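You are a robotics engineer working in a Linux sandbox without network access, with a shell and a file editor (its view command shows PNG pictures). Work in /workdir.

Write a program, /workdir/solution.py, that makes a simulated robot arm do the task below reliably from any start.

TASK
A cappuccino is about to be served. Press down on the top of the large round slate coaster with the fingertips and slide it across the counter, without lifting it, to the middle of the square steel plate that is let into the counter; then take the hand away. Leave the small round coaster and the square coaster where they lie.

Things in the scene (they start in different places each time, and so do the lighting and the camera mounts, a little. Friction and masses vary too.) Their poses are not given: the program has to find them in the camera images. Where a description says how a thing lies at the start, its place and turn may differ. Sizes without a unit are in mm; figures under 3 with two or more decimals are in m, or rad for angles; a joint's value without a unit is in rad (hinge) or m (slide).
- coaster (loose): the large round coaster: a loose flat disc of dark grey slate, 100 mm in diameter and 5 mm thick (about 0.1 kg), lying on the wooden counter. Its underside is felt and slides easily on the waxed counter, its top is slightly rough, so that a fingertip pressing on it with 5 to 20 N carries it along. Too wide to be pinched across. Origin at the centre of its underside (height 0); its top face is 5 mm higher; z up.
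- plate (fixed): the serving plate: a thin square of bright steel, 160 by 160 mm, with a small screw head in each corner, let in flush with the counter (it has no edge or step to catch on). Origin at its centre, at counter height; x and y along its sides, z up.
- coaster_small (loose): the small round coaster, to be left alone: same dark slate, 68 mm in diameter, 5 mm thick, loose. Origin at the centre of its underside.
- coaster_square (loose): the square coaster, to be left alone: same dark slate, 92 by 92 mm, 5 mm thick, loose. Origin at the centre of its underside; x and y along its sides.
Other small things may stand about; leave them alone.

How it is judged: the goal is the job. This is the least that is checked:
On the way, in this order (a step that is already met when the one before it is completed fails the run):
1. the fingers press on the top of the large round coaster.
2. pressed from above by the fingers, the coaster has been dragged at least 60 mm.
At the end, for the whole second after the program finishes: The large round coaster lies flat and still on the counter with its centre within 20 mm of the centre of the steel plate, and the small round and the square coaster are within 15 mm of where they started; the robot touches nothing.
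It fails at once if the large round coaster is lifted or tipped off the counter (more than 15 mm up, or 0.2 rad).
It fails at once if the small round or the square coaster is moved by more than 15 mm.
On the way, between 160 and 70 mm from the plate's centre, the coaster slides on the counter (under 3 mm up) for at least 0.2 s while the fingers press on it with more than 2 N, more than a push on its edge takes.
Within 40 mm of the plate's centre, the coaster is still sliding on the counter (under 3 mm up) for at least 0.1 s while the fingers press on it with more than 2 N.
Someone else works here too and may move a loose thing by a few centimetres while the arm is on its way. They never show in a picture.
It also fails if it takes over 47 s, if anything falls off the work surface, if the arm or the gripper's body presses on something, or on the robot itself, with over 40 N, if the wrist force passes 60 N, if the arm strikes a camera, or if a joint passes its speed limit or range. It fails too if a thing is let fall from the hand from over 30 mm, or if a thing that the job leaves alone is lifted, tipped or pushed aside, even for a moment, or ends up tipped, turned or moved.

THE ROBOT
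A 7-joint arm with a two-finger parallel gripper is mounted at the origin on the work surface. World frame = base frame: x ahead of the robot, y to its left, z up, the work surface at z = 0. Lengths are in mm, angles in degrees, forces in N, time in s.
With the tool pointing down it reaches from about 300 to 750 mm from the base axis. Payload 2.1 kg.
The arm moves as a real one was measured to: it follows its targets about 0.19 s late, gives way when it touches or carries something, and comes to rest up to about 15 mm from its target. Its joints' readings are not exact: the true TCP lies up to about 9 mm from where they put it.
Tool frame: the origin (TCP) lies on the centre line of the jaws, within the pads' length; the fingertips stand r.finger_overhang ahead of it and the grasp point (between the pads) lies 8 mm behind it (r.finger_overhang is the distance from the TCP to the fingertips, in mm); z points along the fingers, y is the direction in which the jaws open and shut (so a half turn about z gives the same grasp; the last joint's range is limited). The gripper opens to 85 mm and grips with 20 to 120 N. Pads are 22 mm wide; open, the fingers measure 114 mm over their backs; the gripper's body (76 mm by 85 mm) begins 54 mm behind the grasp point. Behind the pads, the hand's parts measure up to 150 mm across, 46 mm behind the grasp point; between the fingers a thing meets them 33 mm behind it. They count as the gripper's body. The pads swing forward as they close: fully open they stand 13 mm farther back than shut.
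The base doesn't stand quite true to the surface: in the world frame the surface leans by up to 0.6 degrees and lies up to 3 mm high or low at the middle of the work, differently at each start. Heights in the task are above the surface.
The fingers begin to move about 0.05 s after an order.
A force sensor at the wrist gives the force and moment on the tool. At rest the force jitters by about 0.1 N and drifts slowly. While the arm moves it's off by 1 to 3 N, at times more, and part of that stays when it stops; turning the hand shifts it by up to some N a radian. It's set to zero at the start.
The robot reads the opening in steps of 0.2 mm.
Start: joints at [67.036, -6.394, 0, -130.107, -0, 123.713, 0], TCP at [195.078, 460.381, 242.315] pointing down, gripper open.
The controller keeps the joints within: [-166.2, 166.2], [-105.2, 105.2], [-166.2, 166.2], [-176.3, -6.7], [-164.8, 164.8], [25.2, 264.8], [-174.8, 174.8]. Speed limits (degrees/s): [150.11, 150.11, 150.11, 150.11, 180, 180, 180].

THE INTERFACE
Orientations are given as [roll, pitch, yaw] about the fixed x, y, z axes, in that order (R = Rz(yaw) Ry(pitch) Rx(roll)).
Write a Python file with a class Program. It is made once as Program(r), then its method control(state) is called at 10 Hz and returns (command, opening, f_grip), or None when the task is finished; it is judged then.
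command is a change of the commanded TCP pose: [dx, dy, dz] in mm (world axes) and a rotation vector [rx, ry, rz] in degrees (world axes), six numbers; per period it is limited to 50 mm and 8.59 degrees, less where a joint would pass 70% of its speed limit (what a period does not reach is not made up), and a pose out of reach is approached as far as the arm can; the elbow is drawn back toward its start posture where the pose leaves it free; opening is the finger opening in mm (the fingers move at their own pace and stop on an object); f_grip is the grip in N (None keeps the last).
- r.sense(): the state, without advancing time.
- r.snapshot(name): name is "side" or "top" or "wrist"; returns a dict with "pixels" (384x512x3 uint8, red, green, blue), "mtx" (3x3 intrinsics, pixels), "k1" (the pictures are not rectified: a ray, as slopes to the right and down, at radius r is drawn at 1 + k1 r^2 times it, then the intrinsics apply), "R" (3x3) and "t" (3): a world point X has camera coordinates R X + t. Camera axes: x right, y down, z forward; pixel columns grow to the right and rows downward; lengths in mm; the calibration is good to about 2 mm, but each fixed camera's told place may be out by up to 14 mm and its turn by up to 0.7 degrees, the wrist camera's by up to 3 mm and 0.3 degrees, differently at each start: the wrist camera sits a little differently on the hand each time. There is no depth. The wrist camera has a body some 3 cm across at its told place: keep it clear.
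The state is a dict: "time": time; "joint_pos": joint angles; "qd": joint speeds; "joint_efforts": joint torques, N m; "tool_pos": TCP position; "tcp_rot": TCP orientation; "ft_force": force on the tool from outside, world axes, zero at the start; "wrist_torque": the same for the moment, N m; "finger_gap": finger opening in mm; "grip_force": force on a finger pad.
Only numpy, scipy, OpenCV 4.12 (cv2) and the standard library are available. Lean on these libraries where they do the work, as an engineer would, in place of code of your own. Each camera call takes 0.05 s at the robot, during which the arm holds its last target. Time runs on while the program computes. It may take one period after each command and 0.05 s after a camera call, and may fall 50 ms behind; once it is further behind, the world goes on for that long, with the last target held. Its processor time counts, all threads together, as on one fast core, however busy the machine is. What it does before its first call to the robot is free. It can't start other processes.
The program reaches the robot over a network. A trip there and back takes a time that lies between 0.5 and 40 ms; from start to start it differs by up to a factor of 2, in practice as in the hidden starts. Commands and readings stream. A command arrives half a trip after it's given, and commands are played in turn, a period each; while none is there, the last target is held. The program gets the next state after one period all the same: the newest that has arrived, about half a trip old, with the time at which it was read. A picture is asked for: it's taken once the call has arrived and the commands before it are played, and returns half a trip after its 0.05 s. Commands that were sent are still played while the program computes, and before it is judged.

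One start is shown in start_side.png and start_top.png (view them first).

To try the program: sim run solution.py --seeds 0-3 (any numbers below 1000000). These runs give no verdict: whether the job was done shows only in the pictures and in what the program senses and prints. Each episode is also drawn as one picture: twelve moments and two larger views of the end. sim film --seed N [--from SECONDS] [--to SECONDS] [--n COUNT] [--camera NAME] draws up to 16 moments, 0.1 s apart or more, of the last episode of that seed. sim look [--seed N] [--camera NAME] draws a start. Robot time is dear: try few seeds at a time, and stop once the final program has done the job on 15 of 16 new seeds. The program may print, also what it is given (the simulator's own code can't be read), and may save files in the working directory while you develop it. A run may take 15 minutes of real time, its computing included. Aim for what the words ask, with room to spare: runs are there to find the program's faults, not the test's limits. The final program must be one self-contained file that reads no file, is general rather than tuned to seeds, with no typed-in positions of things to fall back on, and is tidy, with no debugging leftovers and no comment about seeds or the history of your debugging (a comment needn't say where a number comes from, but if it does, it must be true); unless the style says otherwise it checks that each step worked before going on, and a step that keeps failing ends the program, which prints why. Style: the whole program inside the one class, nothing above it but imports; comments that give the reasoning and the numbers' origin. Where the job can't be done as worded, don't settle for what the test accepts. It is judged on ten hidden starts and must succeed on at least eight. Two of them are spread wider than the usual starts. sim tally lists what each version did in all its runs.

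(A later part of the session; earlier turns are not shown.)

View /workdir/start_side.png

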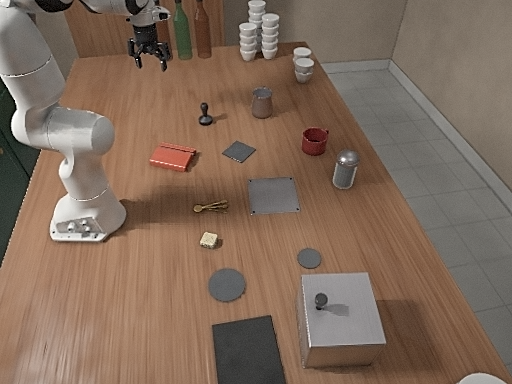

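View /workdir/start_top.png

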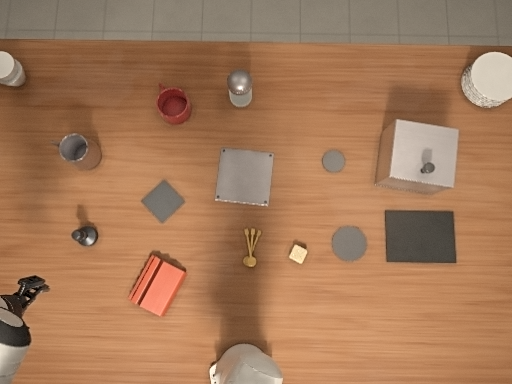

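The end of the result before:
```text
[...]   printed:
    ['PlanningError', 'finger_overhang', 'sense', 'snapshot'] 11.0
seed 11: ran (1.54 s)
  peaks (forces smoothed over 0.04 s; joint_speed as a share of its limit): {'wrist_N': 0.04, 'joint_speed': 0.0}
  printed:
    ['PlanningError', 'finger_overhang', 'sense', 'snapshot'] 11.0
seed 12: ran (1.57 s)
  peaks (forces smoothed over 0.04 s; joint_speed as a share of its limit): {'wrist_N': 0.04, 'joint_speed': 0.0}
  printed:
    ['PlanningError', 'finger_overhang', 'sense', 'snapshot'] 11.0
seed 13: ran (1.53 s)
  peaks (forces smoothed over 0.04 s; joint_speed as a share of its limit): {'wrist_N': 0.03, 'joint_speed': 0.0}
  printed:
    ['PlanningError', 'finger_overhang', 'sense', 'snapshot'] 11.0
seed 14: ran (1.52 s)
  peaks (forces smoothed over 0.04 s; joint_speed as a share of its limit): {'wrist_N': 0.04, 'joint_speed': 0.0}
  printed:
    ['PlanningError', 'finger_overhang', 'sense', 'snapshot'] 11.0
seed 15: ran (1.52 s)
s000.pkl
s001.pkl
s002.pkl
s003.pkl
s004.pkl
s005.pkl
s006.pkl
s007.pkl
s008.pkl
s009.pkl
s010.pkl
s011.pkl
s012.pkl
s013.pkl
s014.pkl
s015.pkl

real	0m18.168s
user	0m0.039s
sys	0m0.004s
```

```bash
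cd /workdir; cat > o.py <<'E'
import pickle,cv2,numpy as np,glob
def ortho(c,z=0,res=2,x0=200,x1=850,y0=-650,y1=650):
    X,Y=np.meshgrid(np.arange(x1,x0,-res),np.arange(y1,y0,-res),indexing='ij')
    P=np.stack([X,Y,np.full(X.shape,z)],-1)@c['R'].T+c['t']
    u=P[...,:2]/P[...,2:];u=u*(1+c['k1']*(u**2).sum(-1,keepdims=True))
    K=c['mtx'];m=(u*[K[0,0],K[1,1]]+K[:2,2]).astype('f4')
    return cv2.remap(c['pixels'],m,None,cv2.INTER_LINEAR)
rows=[]
for f in sorted(glob.glob('d/s*.pkl')):
    d=pickle.load(open(f,'rb'))
    r=[]
    for k in('top','side'):
        o=ortho(d[k],res=2.6); of=cv2.GaussianBlur(o.astype('f4'),(0,0),.7)
        s=(of[...,0]-of[...,2])/(of[...,0]+of[...,2]+10)
        r+=[o[...,::-1],cv2.applyColorMap(np.clip((s+.1)*400,0,255).astype('u1'),cv2.COLORMAP_TURBO)]
    rows.append(np.hstack(r))
cv2.imwrite('m.png',np.vstack(rows[:8]));cv2.imwrite('m2.png',np.vstack(rows[8:16]))
E
python3 o.py
```

View /workdir/m.png

View /workdir/m2.png

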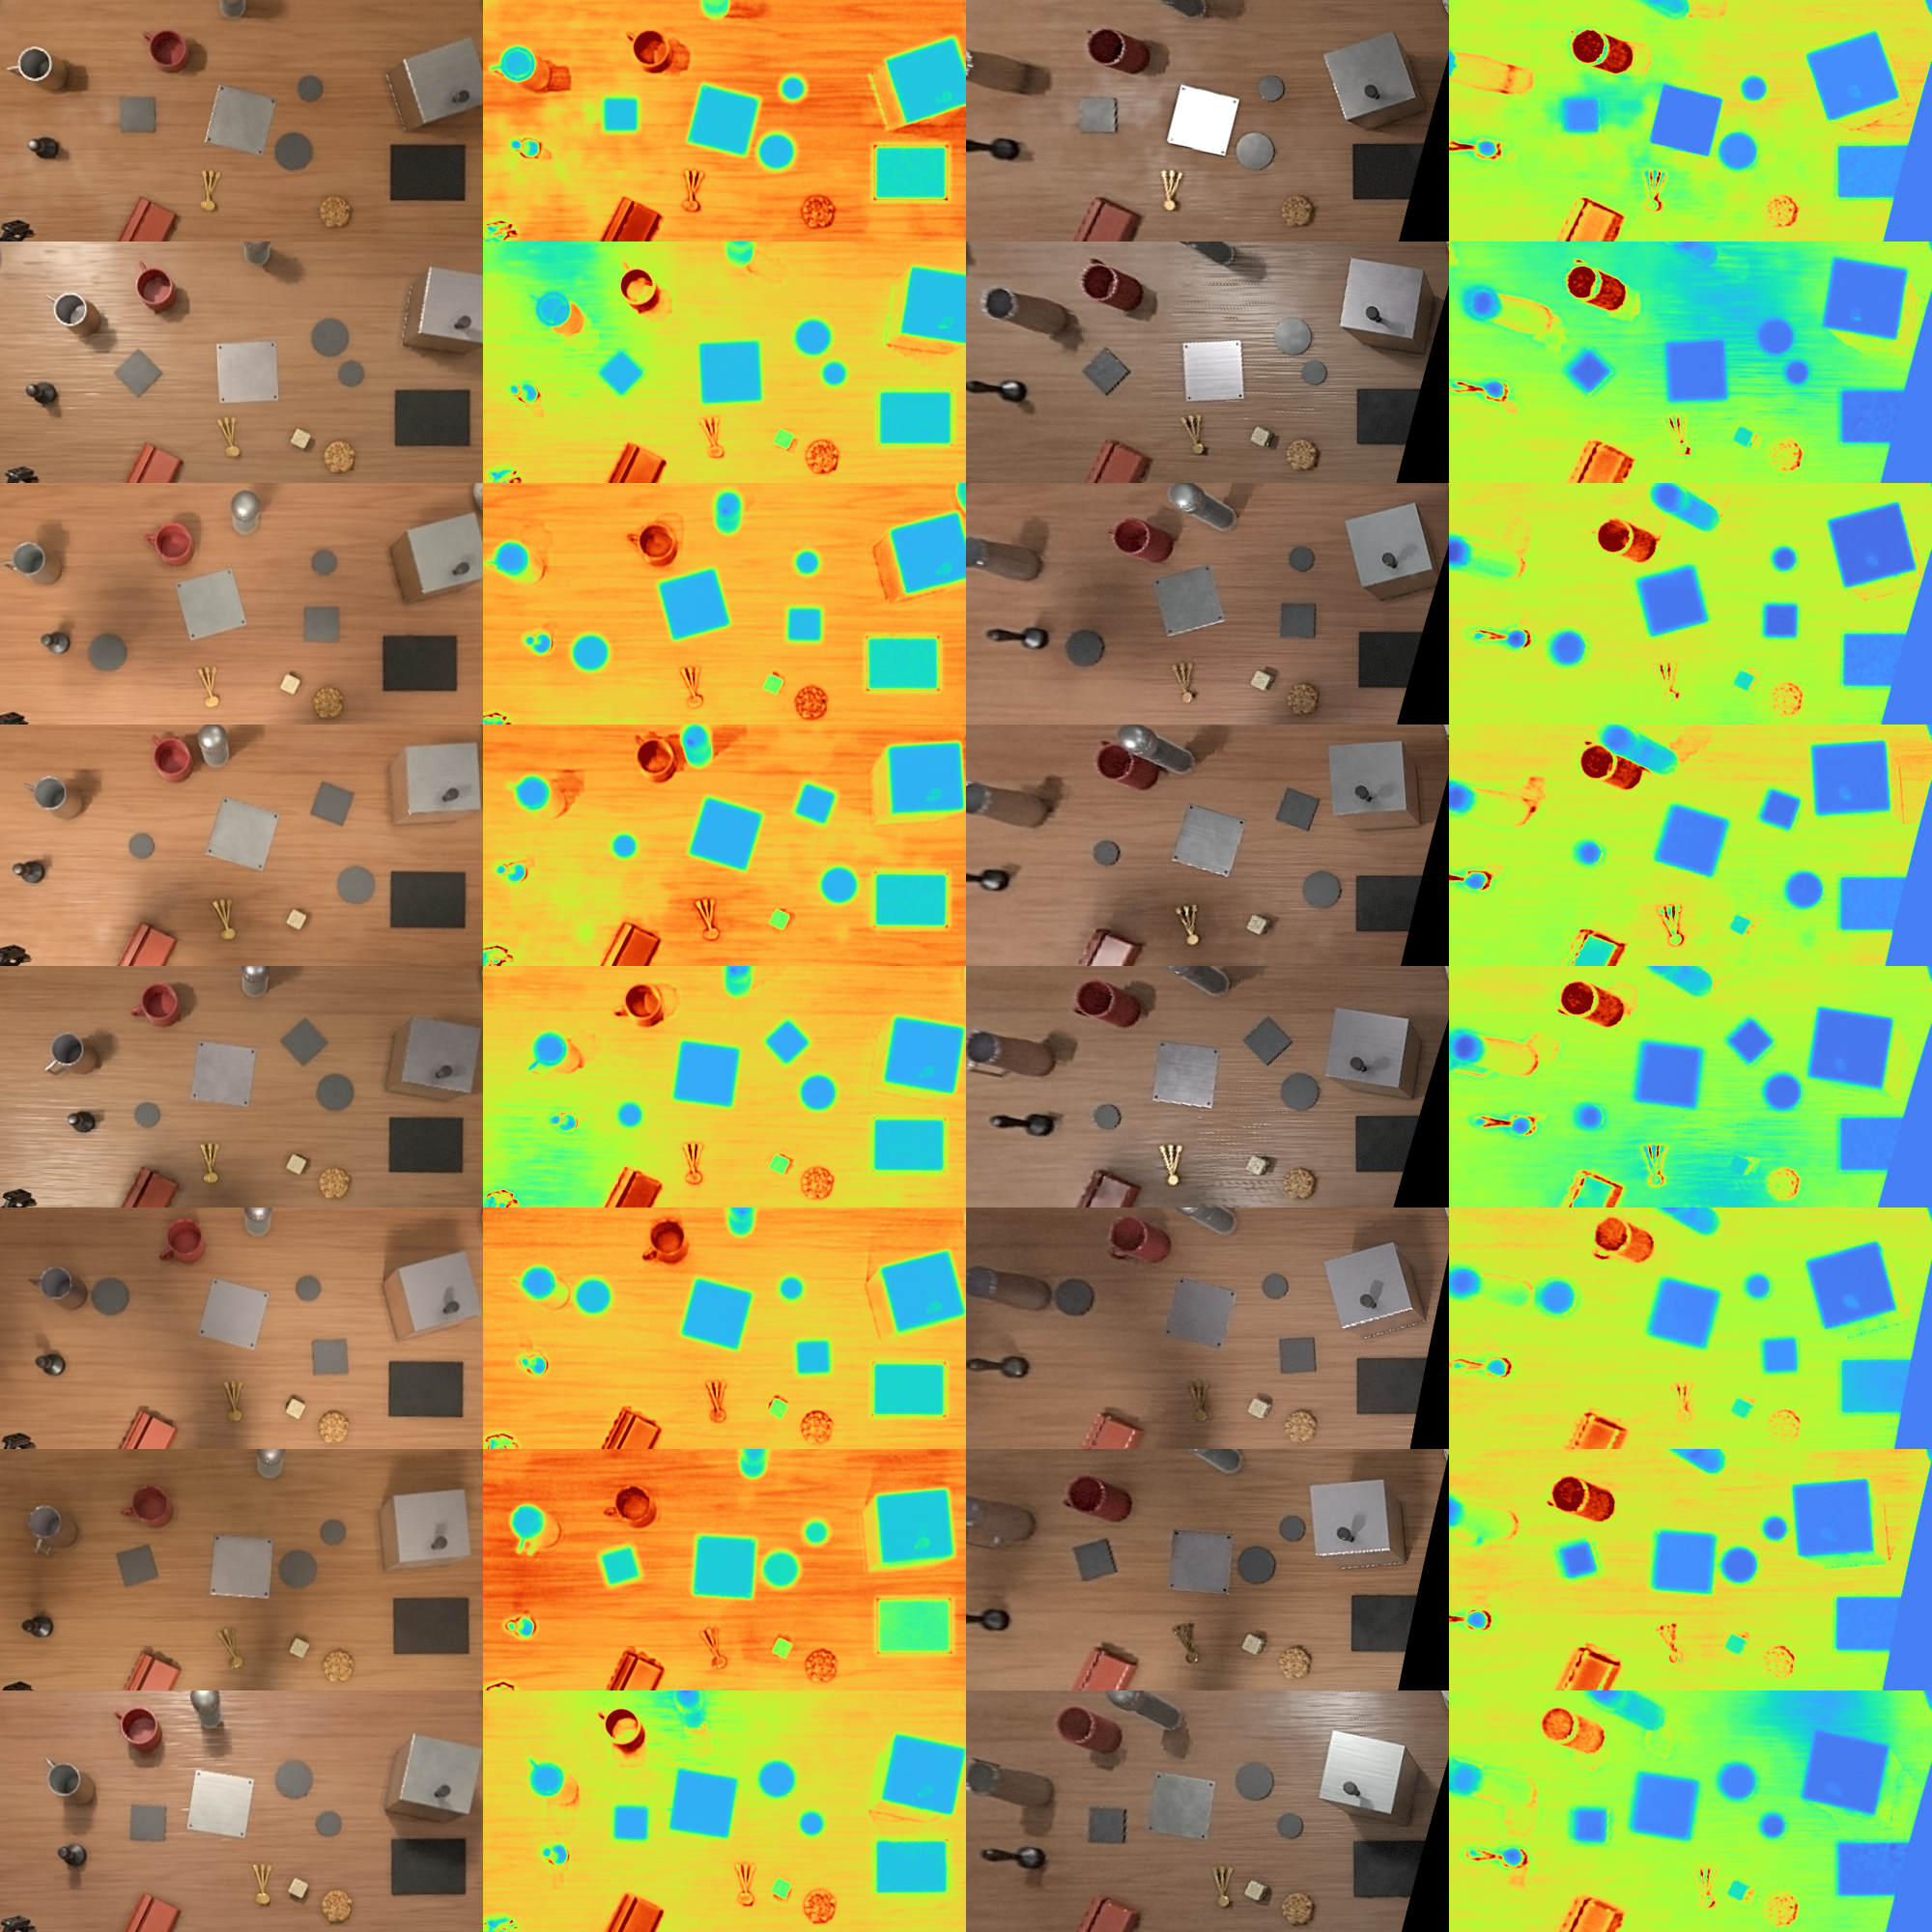

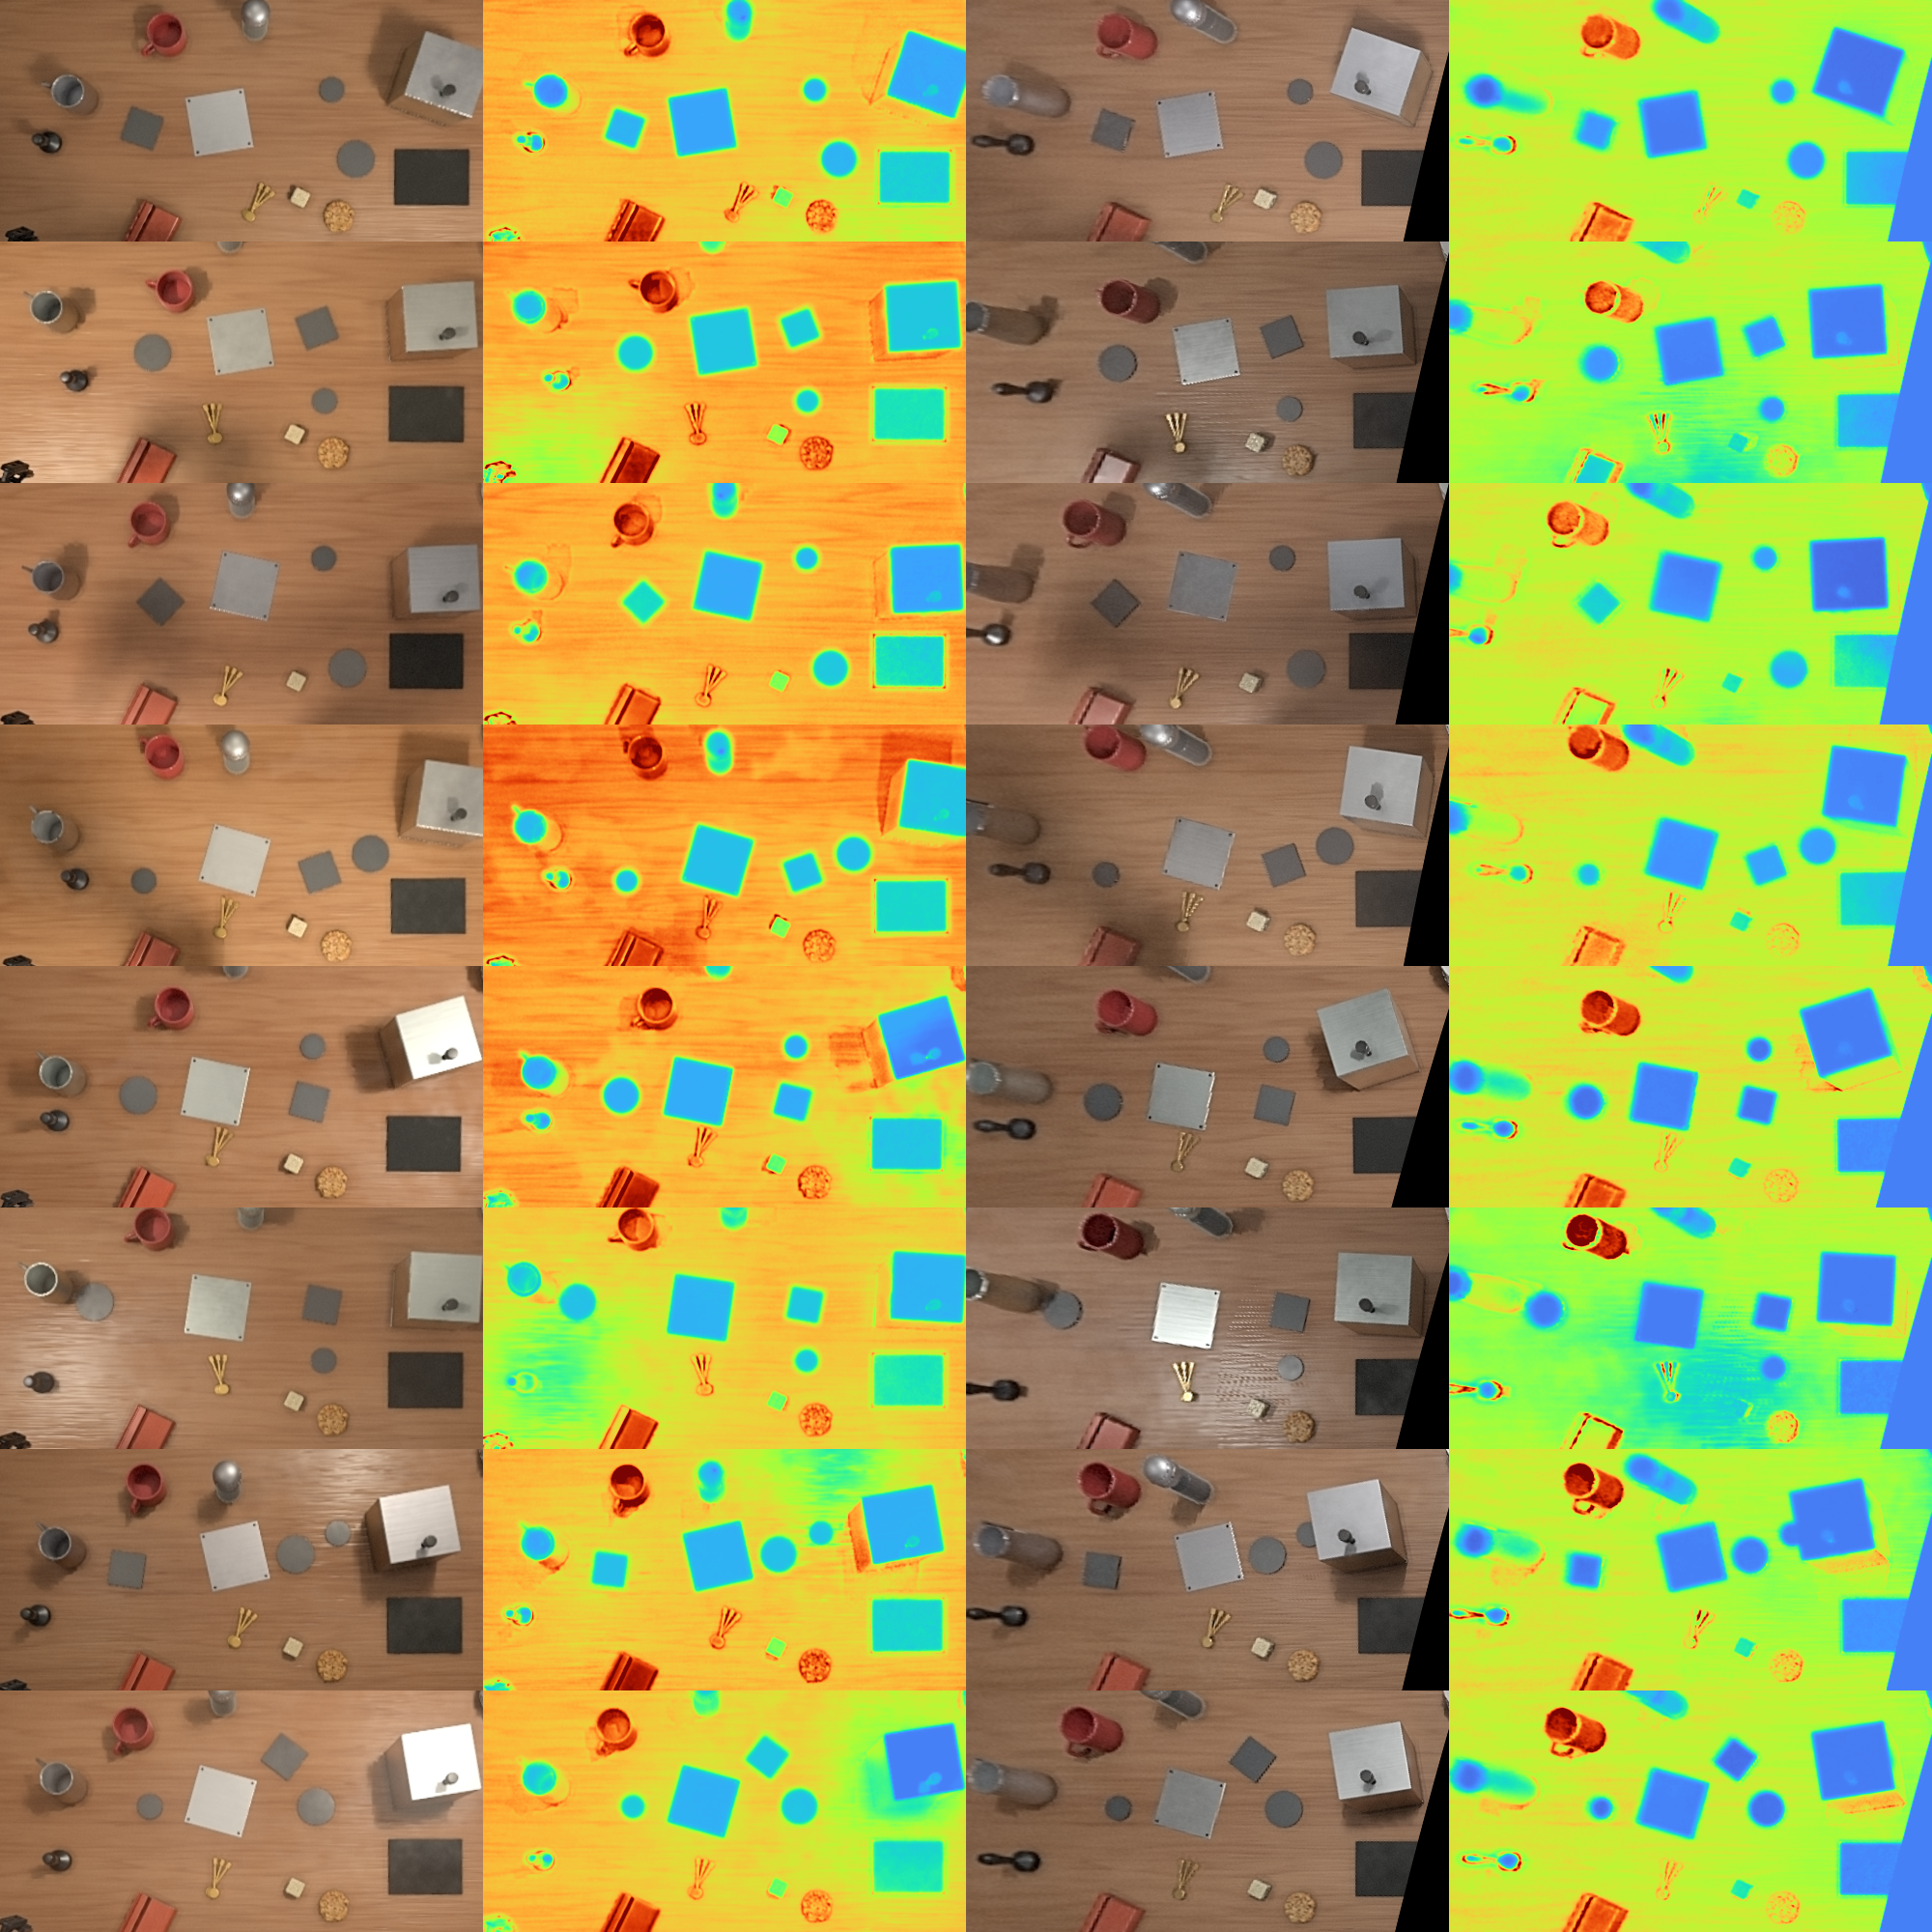

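```bash
cd /workdir; cat > per.py <<'E'
import cv2
import numpy as np
from scipy import ndimage, sparse
from scipy.optimize import least_squares
from scipy.sparse.csgraph import dijkstra
from scipy.spatial.transform import Rotation


class Program:
    SHAPES = {"plate": (False, 80.0, 0.0), "coaster": (True, 50.0, 5.0),
              "square": (False, 46.0, 5.0), "small": (True, 34.0, 5.0)}
    CELL = 4.0
    ORIGIN = np.array([160.0, -700.0])
    CELLS = (180, 350)

    def __init__(self, r):
        self.r = r
        cv2.setNumThreads(1)
        self.grid = self.ORIGIN + self.CELL * np.moveaxis(np.indices(self.CELLS), 0, -1)

    @staticmethod
    def project(view, xy, z):
        R = view["R"]
        p = xy @ R[:, :2].T + (np.multiply.outer(z, R[:, 2]) + view["t"])
        ray = p[..., :2] / np.maximum(p[..., 2:], 1.0)
        ray *= 1 + view["k1"] * np.minimum((ray ** 2).sum(-1, keepdims=True), 2.0)
        return (ray @ view["mtx"][:2, :2].T + view["mtx"][:2, 2]).astype(np.float32)

    def sample(self, view, xy, z):
        if "colour" not in view:
            view["colour"] = view["pixels"].astype(np.float32)
        return cv2.remap(view["colour"], self.project(view, xy, z), None, cv2.INTER_LINEAR, borderValue=(np.nan,) * 3)

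    @staticmethod
    def warmth(rgb):
        return (rgb[..., 0] - rgb[..., 2]) / (rgb[..., 0] + rgb[..., 2] + 10)

    def distance(self, name, pose, xy):
        is_round, half, _ = self.SHAPES[name]
        d = xy - pose[:2]
        if is_round:
            return np.linalg.norm(d, axis=-1) - half
        c, s = np.cos(pose[2]), np.sin(pose[2])
        q = np.abs(d @ np.array([[c, -s], [s, c]])) - half
        return np.linalg.norm(np.maximum(q, 0), axis=-1) + np.minimum(q.max(-1), 0)

    def outline(self, name, pose):
        is_round, half, _ = self.SHAPES[name]
        if is_round:
            angle = np.linspace(0, 2 * np.pi, 64, endpoint=False)
            along = np.zeros(64)
        else:
            angle = pose[2] + np.repeat(np.arange(4) * np.pi / 2, 16)
            along = np.tile(np.linspace(-0.85, 0.85, 16) * half, 4)
        normal = np.c_[np.cos(angle), np.sin(angle)]
        return pose[:2] + half * normal + along[:, None] * (normal[:, ::-1] * [-1, 1]), normal

    def match(self, name, warmth, angles):
        is_round, half, _ = self.SHAPES[name]
        n = int((half * (1 if is_round else 1.42) + 12) / self.CELL)
        patch = self.CELL * (np.moveaxis(np.indices((2 * n + 1,) * 2), 0, -1) - n)
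        warmth = np.nan_to_num(warmth, nan=np.nanmedian(warmth))
        scores = []
        for angle in angles:
            d = self.distance(name, np.array([0, 0, angle]), patch)
            ring, rim, face = (d > 0) & (d < 10), (d < 0) & (d > -10), d < 0
            kernel = ring / ring.sum() - 0.5 * (rim / rim.sum() + face / face.sum())
            scores.append(cv2.filter2D(warmth, -1, kernel.astype(np.float32)))
        return np.max(scores, 0), np.asarray(angles)[np.argmax(scores, 0)]

    def fit(self, view, name, pose):
        is_round, half, z = self.SHAPES[name]
        pose = np.array(pose, float)
        for reach in (10.0, 5.0):
            points, normals = self.outline(name, pose)
            steps = np.arange(-reach - 3, reach + 3.1, 0.5)
            rgb = self.sample(view, points[:, None] + steps[:, None] * normals[:, None], z)
            seen = np.isfinite(rgb).all((1, 2))
            if seen.sum() < 16:
                return pose, 0.0
            rgb, points, normals = rgb[seen], points[seen], normals[seen]
            slope = lambda a: ndimage.gaussian_filter1d(a, 2.0, axis=1, order=1)[:, 6:-6]
            strength = np.hypot(3 * np.maximum(slope(self.warmth(rgb)), 0), 0.5*slope(np.log(rgb.sum(-1) + 30)))
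            edges = points + steps[6:-6][strength.argmax(1), None] * normals
            result = least_squares(lambda p: np.r_[self.distance(name, p[:3], edges) - p[3], 0.5*p[3], 0.01 * (p[:3] - pose)],
                                   np.r_[pose, 0], loss="cauchy", f_scale=1.5, max_nfev=12, x_scale=[1,1,.02,1])
            pose = result.x[:3]
        return pose, np.mean(np.abs(self.distance(name, pose, edges)-np.clip(result.x[3],-2,2)) < 2.0)

    def survey(self, top, side):
        warm = [self.warmth(self.sample(v, self.grid, 2.5)) for v in (top, side)]
        found = {}
        for name, (is_round, half, _) in self.SHAPES.items():
            angles = [0.0] if is_round else np.radians(np.arange(0, 90, 7.5))
            (score, angle), (second, _) = (self.match(name, w, angles) for w in warm)
            second = ndimage.maximum_filter(second, 21 if name == "plate" else 7)
            score = score / np.nanmedian(warm[0]) + np.minimum(second / np.nanmedian(warm[1]), 0.5)
            for other, pose in found.items():
                score[self.distance(other, pose, self.grid) < 0] = -1
            tried = []
            for _ in range(3):
                cell = np.unravel_index(score.argmax(), score.shape)
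                pose, quality = self.fit(top, name, np.r_[self.grid[cell], angle[cell]])
                tried.append((score[cell] + quality, quality, pose))
                score[np.linalg.norm(self.grid - self.grid[cell], axis=-1) < half] = -1
            _, quality, found[name] = max(tried, key=lambda t: t[0])
            print(name, [(round(float(a),2), round(float(b),2)) for a, b, c in tried], found[name].round(1))
            if name == "plate":
                s,_ = self.match(name, warm[1], [found[name][2]])
                s[np.linalg.norm(self.grid - found[name][:2], axis=-1) > 60] = -1
                shift = self.grid[np.unravel_index(s.argmax(), s.shape)] - found[name][:2]
                side["t"] = side["t"] + side["R"][:, :2] @ shift
                warm[1] = self.warmth(self.sample(side, self.grid, 2.5))
        return found

    def clutter(self, view, found):
        rgb = cv2.GaussianBlur(view["pixels"].astype(np.float32), (0, 0), 0.8)
        wood = np.nanmedian(self.sample(view, self.grid[::4, ::4], 0.0).reshape(-1, 3), 0)
        grey = np.nanmedian(np.concatenate([self.sample(view, found[n][:2] + 0.5*(self.outline(n, found[n])[0][None]-found[n][:2]), 5.0)[0] for n in ("coaster","square","small")]), 0)
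        rgb, wood = rgb / (grey / grey.mean()), wood / (grey / grey.mean())
        r, g, b = np.moveaxis(rgb, -1, 0)
        plain = (r - b < 0.4 * (wood[0] - wood[2])) & (self.warmth(rgb) < 0.55 * self.warmth(wood))
        hue = (g - b - (r - b) * (wood[1] - wood[2]) / (wood[0] - wood[2])) / (r + b + 30)
        mask = (plain | (np.abs(hue) > 0.035)).astype(np.uint8)
        for name, pose in found.items():
            points, normals = self.outline(name, pose)
            if not self.SHAPES[name][0]:
                a = pose[2] + np.pi / 4 + np.arange(4) * np.pi / 2
                normals = np.sqrt(2) * np.c_[np.cos(a), np.sin(a)]
                points = pose[:2] + self.SHAPES[name][1] * normals
            cv2.fillConvexPoly(mask, self.project(view, points + view["pad"] * normals, 3.0).round().astype(np.int32), 0)
        return cv2.morphologyEx(mask, cv2.MORPH_OPEN, np.ones((2, 2), np.uint8), anchor=(0,0))

    def heights(self, top, side, found):
        top["pad"], side["pad"] = 7, 14
        masks = [self.clutter(top, found), cv2.dilate(self.clutter(side, found), np.ones((5, 5), np.uint8))]
        self.masks=masks
        height = np.zeros(self.CELLS)
        for z in np.arange(5.0, 190, 12):
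            a, b = (cv2.remap(m, self.project(v, self.grid, z), None, cv2.INTER_NEAREST, borderValue=1) for m, v in zip(masks, (top, side)))
            height[(a & b) > 0] = z
        return height
E
cat > t1.py <<'E'
import pickle,glob,time,cv2,numpy as np
from per import Program
rows=[]
for f in sorted(glob.glob('d/s*.pkl')):
    d=pickle.load(open(f,'rb'));p=Program(None);t=time.process_time()
    print(f);fo=p.survey(d['top'],d['side']);t1=time.process_time();H=p.heights(d['top'],d['side'],fo);print(t1-t,time.process_time()-t1)
    o=np.nan_to_num(p.sample(d['top'],p.grid,0.)).astype('u1')[...,::-1].copy()
    for (n,ps),c in zip(fo.items(),[(0,255,0),(0,0,255),(255,0,0),(255,255,0)]):
        o[np.abs(p.distance(n,ps,p.grid))<2.5]=c
    h=cv2.applyColorMap((H*1.3).astype('u1'),cv2.COLORMAP_TURBO);h[H==0]=o[H==0]//2
    ms=[cv2.cvtColor(255*cv2.remap(m,p.project(d[v],p.grid,0.),None,0),cv2.COLOR_GRAY2BGR) for m,v in zip(p.masks,('top','side'))]
    rows.append(np.hstack([a[::-1,::-1] for a in [o,h]+ms]))
cv2.imwrite('m.png',np.vstack(rows[:8]));cv2.imwrite('m2.png',np.vstack(rows[8:16]))
E
python3 t1.py
```

View /workdir/m.png

View /workdir/m2.png

```text
d/s000.pkl
plate [(2.05, 1.0), (1.61, 0.72), (1.09, 0.36)] [527.8   3.5   1.3]
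coaster [(1.76, 0.78), (0.94, 0.27), (1.02, 0.36)] [ 442.6 -138.5    0. ]
square [(1.73, 0.91), (1.18, 0.48), (1.38, 0.72)] [541.7 279.3  -0. ]
small [(1.79, 0.8), (0.87, 0.22), (0.99, 0.48)] [ 611.7 -182.7    0. ]
0.361998995 0.11263817399999998
d/s001.pkl
plate [(2.08, 1.0), (1.67, 0.8), (1.14, 0.42)] [499.8 -14.8   0. ]
coaster [(1.68, 0.78), (1.08, 0.25), (1.02, 0.41)] [ 591.7 -236.5    0. ]
square [(1.83, 0.97), (1.51, 0.69), (1.5, 0.69)] [496.1 277.8   0.8]
small [(1.72, 0.73), (1.72, 0.75), (1.27, 0.55)] [ 494.6 -293.2    0. ]
0.3354007480000001 0.11283733699999998
d/s002.pkl
plate [(2.06, 1.0), (1.12, 0.27), (1.39, 0.64)] [5.246e+02 8.340e+01 3.000e-01]
coaster [(1.85, 0.86), (1.14, 0.25), (0.78, 0.16)] [394.3 360.2   0. ]
square [(1.93, 0.95), (1.1, 0.45), (1.39, 0.77)] [ 469.3 -213.4    1.6]
small [(1.51, 0.56), (1.04, 0.09), (1.42, 0.78)] [ 635.8 -220.6    0. ]
0.3585496250000002 0.12293620399999972
d/s003.pkl
plate [(2.0, 0.97), (1.66, 0.77), (1.26, 0.52)] [556.3  -2.7   1.3]
coaster [(1.95, 0.97), (1.1, 0.19), (1.42, 0.67)] [ 418.2 -306.     0. ]
square [(1.94, 0.95), (1.32, 0.5), (1.31, 0.66)] [ 637.1 -242.4    1.2]
small [(1.69, 0.8), (0.94, 0.19), (1.14, 0.47)] [523.1 268.6   0. ]
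0.3469322479999999 0.10745339200000004
d/s004.pkl
plate [(2.04, 0.98), (1.33, 0.47), (1.19, 0.47)] [560.9  49.7   1.4]
coaster [(1.29, 0.3), (1.16, 0.2), (1.16, 0.52)] [ 509.8 -250.1    0. ]
square [(1.68, 0.69), (1.38, 0.62), (1.36, 0.67)] [ 645.4 -167.2    0.8]
small [(1.46, 0.61), (1.12, 0.45), (1.11, 0.48)] [449.7 253.6  -0. ]
0.34092703199999974 0.11705634999999992
d/s005.pkl
plate [(2.03, 1.0), (1.01, 0.23), (1.12, 0.55)] [564.5  22.    1.3]
coaster [(1.34, 0.5), (0.99, 0.22), (0.89, 0.33)] [610.5 352.5   0. ]
square [(1.79, 0.86), (1.23, 0.64), (1.13, 0.56)] [ 448.2 -236.2    0. ]
small [(1.19, 0.36), (1.21, 0.56), (1.33, 0.73)] [806.3 -42.6  -0. ]
0.3519748309999997 0.10429793999999992
d/s006.pkl
plate [(1.95, 0.91), (1.39, 0.62), (1.19, 0.61)] [ 5.339e+02  6.000e-01 -1.000e-01]
coaster [(1.78, 0.86), (1.02, 0.2), (0.9, 0.28)] [ 526.4 -150.1    0. ]
square [(1.74, 0.81), (1.04, 0.44), (1.32, 0.72)] [5.357e+02 2.804e+02 3.000e-01]
small [(1.66, 0.78), (0.93, 0.12), (1.48, 0.81)] [ 625.4 -244.6    0. ]
0.33470028700000043 0.10477257099999981
d/s007.pkl
plate [(1.97, 0.98), (1.52, 0.66), (1.23, 0.47)] [546.1  58.    1.4]
coaster [(1.9, 0.94), (1.13, 0.3), (1.2, 0.47)] [ 610.9 -139.6   -0. ]
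square [(1.88, 0.92), (1.24, 0.53), (1.32, 0.66)] [493.7 251.    1.5]
small [(1.74, 0.77), (1.18, 0.31), (1.26, 0.56)] [ 491.3 -232.3    0. ]
0.3282679430000002 0.11061078499999955
d/s008.pkl
plate [(2.09, 1.0), (1.49, 0.72), (0.96, 0.38)] [5.215e+02 6.110e+01 2.000e-01]
coaster [(1.86, 0.89), (0.95, 0.14), (0.66, 0.02)] [ 422.9 -305.1   -0. ]
square [(1.84, 0.89), (1.35, 0.73), (1.01, 0.41)] [504.8 267.6   1.2]
small [(1.65, 0.72), (0.84, 0.23), (1.21, 0.69)] [ 608.3 -240.4    0. ]
0.3427126429999996 0.11692351000000034
d/s009.pkl
plate [(2.02, 1.0), (1.27, 0.48), (0.83, 0.16)] [5.821e+02 4.500e+00 2.000e-01]
coaster [(1.6, 0.72), (1.07, 0.22), (0.91, 0.34)] [550.2 239.4   0. ]
square [(1.7, 0.75), (1.43, 0.69), (1.33, 0.69)] [ 6.169e+02 -2.012e+02  4.000e-01]
small [(1.66, 0.75), (1.25, 0.56), (1.26, 0.62)] [ 421.4 -221.4    0. ]
0.3435731149999999 0.10981151400000044
d/s010.pkl
plate [(2.01, 0.98), (1.25, 0.52), (1.31, 0.64)] [574.   -8.5   1.4]
coaster [(1.89, 0.95), (0.94, 0.27), (1.01, 0.44)] [ 353.  -283.2    0. ]
square [(1.47, 0.73), (1.26, 0.53), (1.37, 0.72)] [530.  218.3   0.8]
small [(1.12, 0.23), (0.9, 0.22), (1.1, 0.58)] [ 646.5 -219.1    0. ]
0.3413186030000004 0.117729851
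d/s011.pkl
plate [(2.01, 0.98), (1.18, 0.44), (1.26, 0.66)] [485.7  19.3   1.3]
coaster [(1.23, 0.34), (1.01, 0.25), (0.88, 0.27)] [ 502.1 -344.7    0. ]
square [(1.78, 0.88), (1.4, 0.67), (1.04, 0.41)] [ 4.528e+02 -2.081e+02  3.000e-01]
small [(1.3, 0.53), (1.33, 0.7), (0.67, 0.09)] [749.7  13.3   0. ]
0.3401301210000005 0.10737470199999954
d/s012.pkl
plate [(2.09, 1.0), (1.45, 0.62), (1.21, 0.48)] [513.4  71.9   1.4]
coaster [(2.03, 0.98), (1.21, 0.33), (0.78, 0.09)] [502.5 278.    0. ]
square [(1.9, 0.91), (1.02, 0.3), (1.26, 0.59)] [ 484.6 -181.     1.3]
small [(1.83, 0.81), (1.24, 0.47), (1.26, 0.67)] [ 632.2 -189.7    0. ]
0.33737763799999954 0.107902524
d/s013.pkl
plate [(2.04, 1.0), (1.59, 0.77), (1.42, 0.64)] [581.3  65.3   1.4]
coaster [(1.18, 0.27), (1.85, 0.97), (1.01, 0.38)] [596.7 395.    0. ]
square [(1.88, 0.88), (1.54, 0.72), (1.44, 0.7)] [ 588.1 -214.9    1.4]
small [(1.65, 0.78), (1.26, 0.55), (1.31, 0.7)] [ 438.3 -219.2    0. ]
0.33147238499999965 0.10177204900000003
d/s014.pkl
plate [(2.04, 1.0), (1.57, 0.69), (1.42, 0.73)] [5.626e+02 1.870e+01 2.000e-01]
coaster [(1.91, 0.94), (1.17, 0.34), (0.77, 0.12)] [ 566.6 -144.     0. ]
square [(1.91, 0.97), (1.51, 0.83), (1.12, 0.48)] [526.2 308.5   1.4]
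small [(1.18, 0.41), (1.67, 1.0), (1.27, 0.75)] [ 624.1 -257.6    0. ]
0.32280638799999917 0.09743021500000104
d/s015.pkl
plate [(2.04, 1.0), (1.36, 0.59), (0.67, 0.08)] [553.1  57.2   1.3]
coaster [(1.96, 1.0), (1.24, 0.34), (0.74, 0.08)] [ 538.4 -199.6    0. ]
square [(1.91, 0.97), (1.18, 0.55), (1.3, 0.73)] [ 670.8 -114.2    0.9]
small [(1.9, 0.97), (1.3, 0.59), (1.1, 0.66)] [537.9 246.7   0. ]
0.3242377990000005 0.09487660299999945
d/s016.pkl
plate [(2.09, 0.98), (1.48, 0.64), (0.98, 0.42)] [ 5.339e+02  1.700e+00 -1.000e-01]
coaster [(1.39, 0.42), (1.14, 0.19), (0.87, 0.28)] [397.  352.9   0. ]
square [(2.02, 1.0), (0.93, 0.33), (1.29, 0.69)] [ 436.9 -251.7    0.7]
small [(1.95, 0.94), (0.87, 0.16), (1.21, 0.67)] [ 566.9 -194.4   -0. ]
0.31944861599999896 0.09896878600000036
d/s017.pkl
plate [(2.01, 0.95), (1.52, 0.7), (1.18, 0.5)] [ 5.512e+02 -2.000e+00 -1.000e-01]
coaster [(1.54, 0.59), (1.11, 0.19), (0.93, 0.28)] [ 615.3 -180.7   -0. ]
square [(1.96, 0.98), (1.4, 0.7), (1.14, 0.52)] [ 443.1 -223.8    0.8]
small [(1.91, 0.98), (0.85, 0.2), (1.28, 0.66)] [480.  303.5   0. ]
0.3227669879999997 0.1004075180000008
d/s018.pkl
plate [(2.11, 1.0), (1.3, 0.44), (1.23, 0.44)] [528.6  47.5   1.3]
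coaster [(1.84, 0.84), (1.11, 0.22), (0.72, 0.12)] [ 526.7 -314.     0. ]
square [(1.64, 0.67), (1.14, 0.47), (1.28, 0.66)] [ 402.8 -222.5    0.5]
small [(1.53, 0.58), (1.37, 0.61), (1.42, 0.73)] [570.1 247.9   0. ]
0.32872985300000046 0.1033108399999989
```

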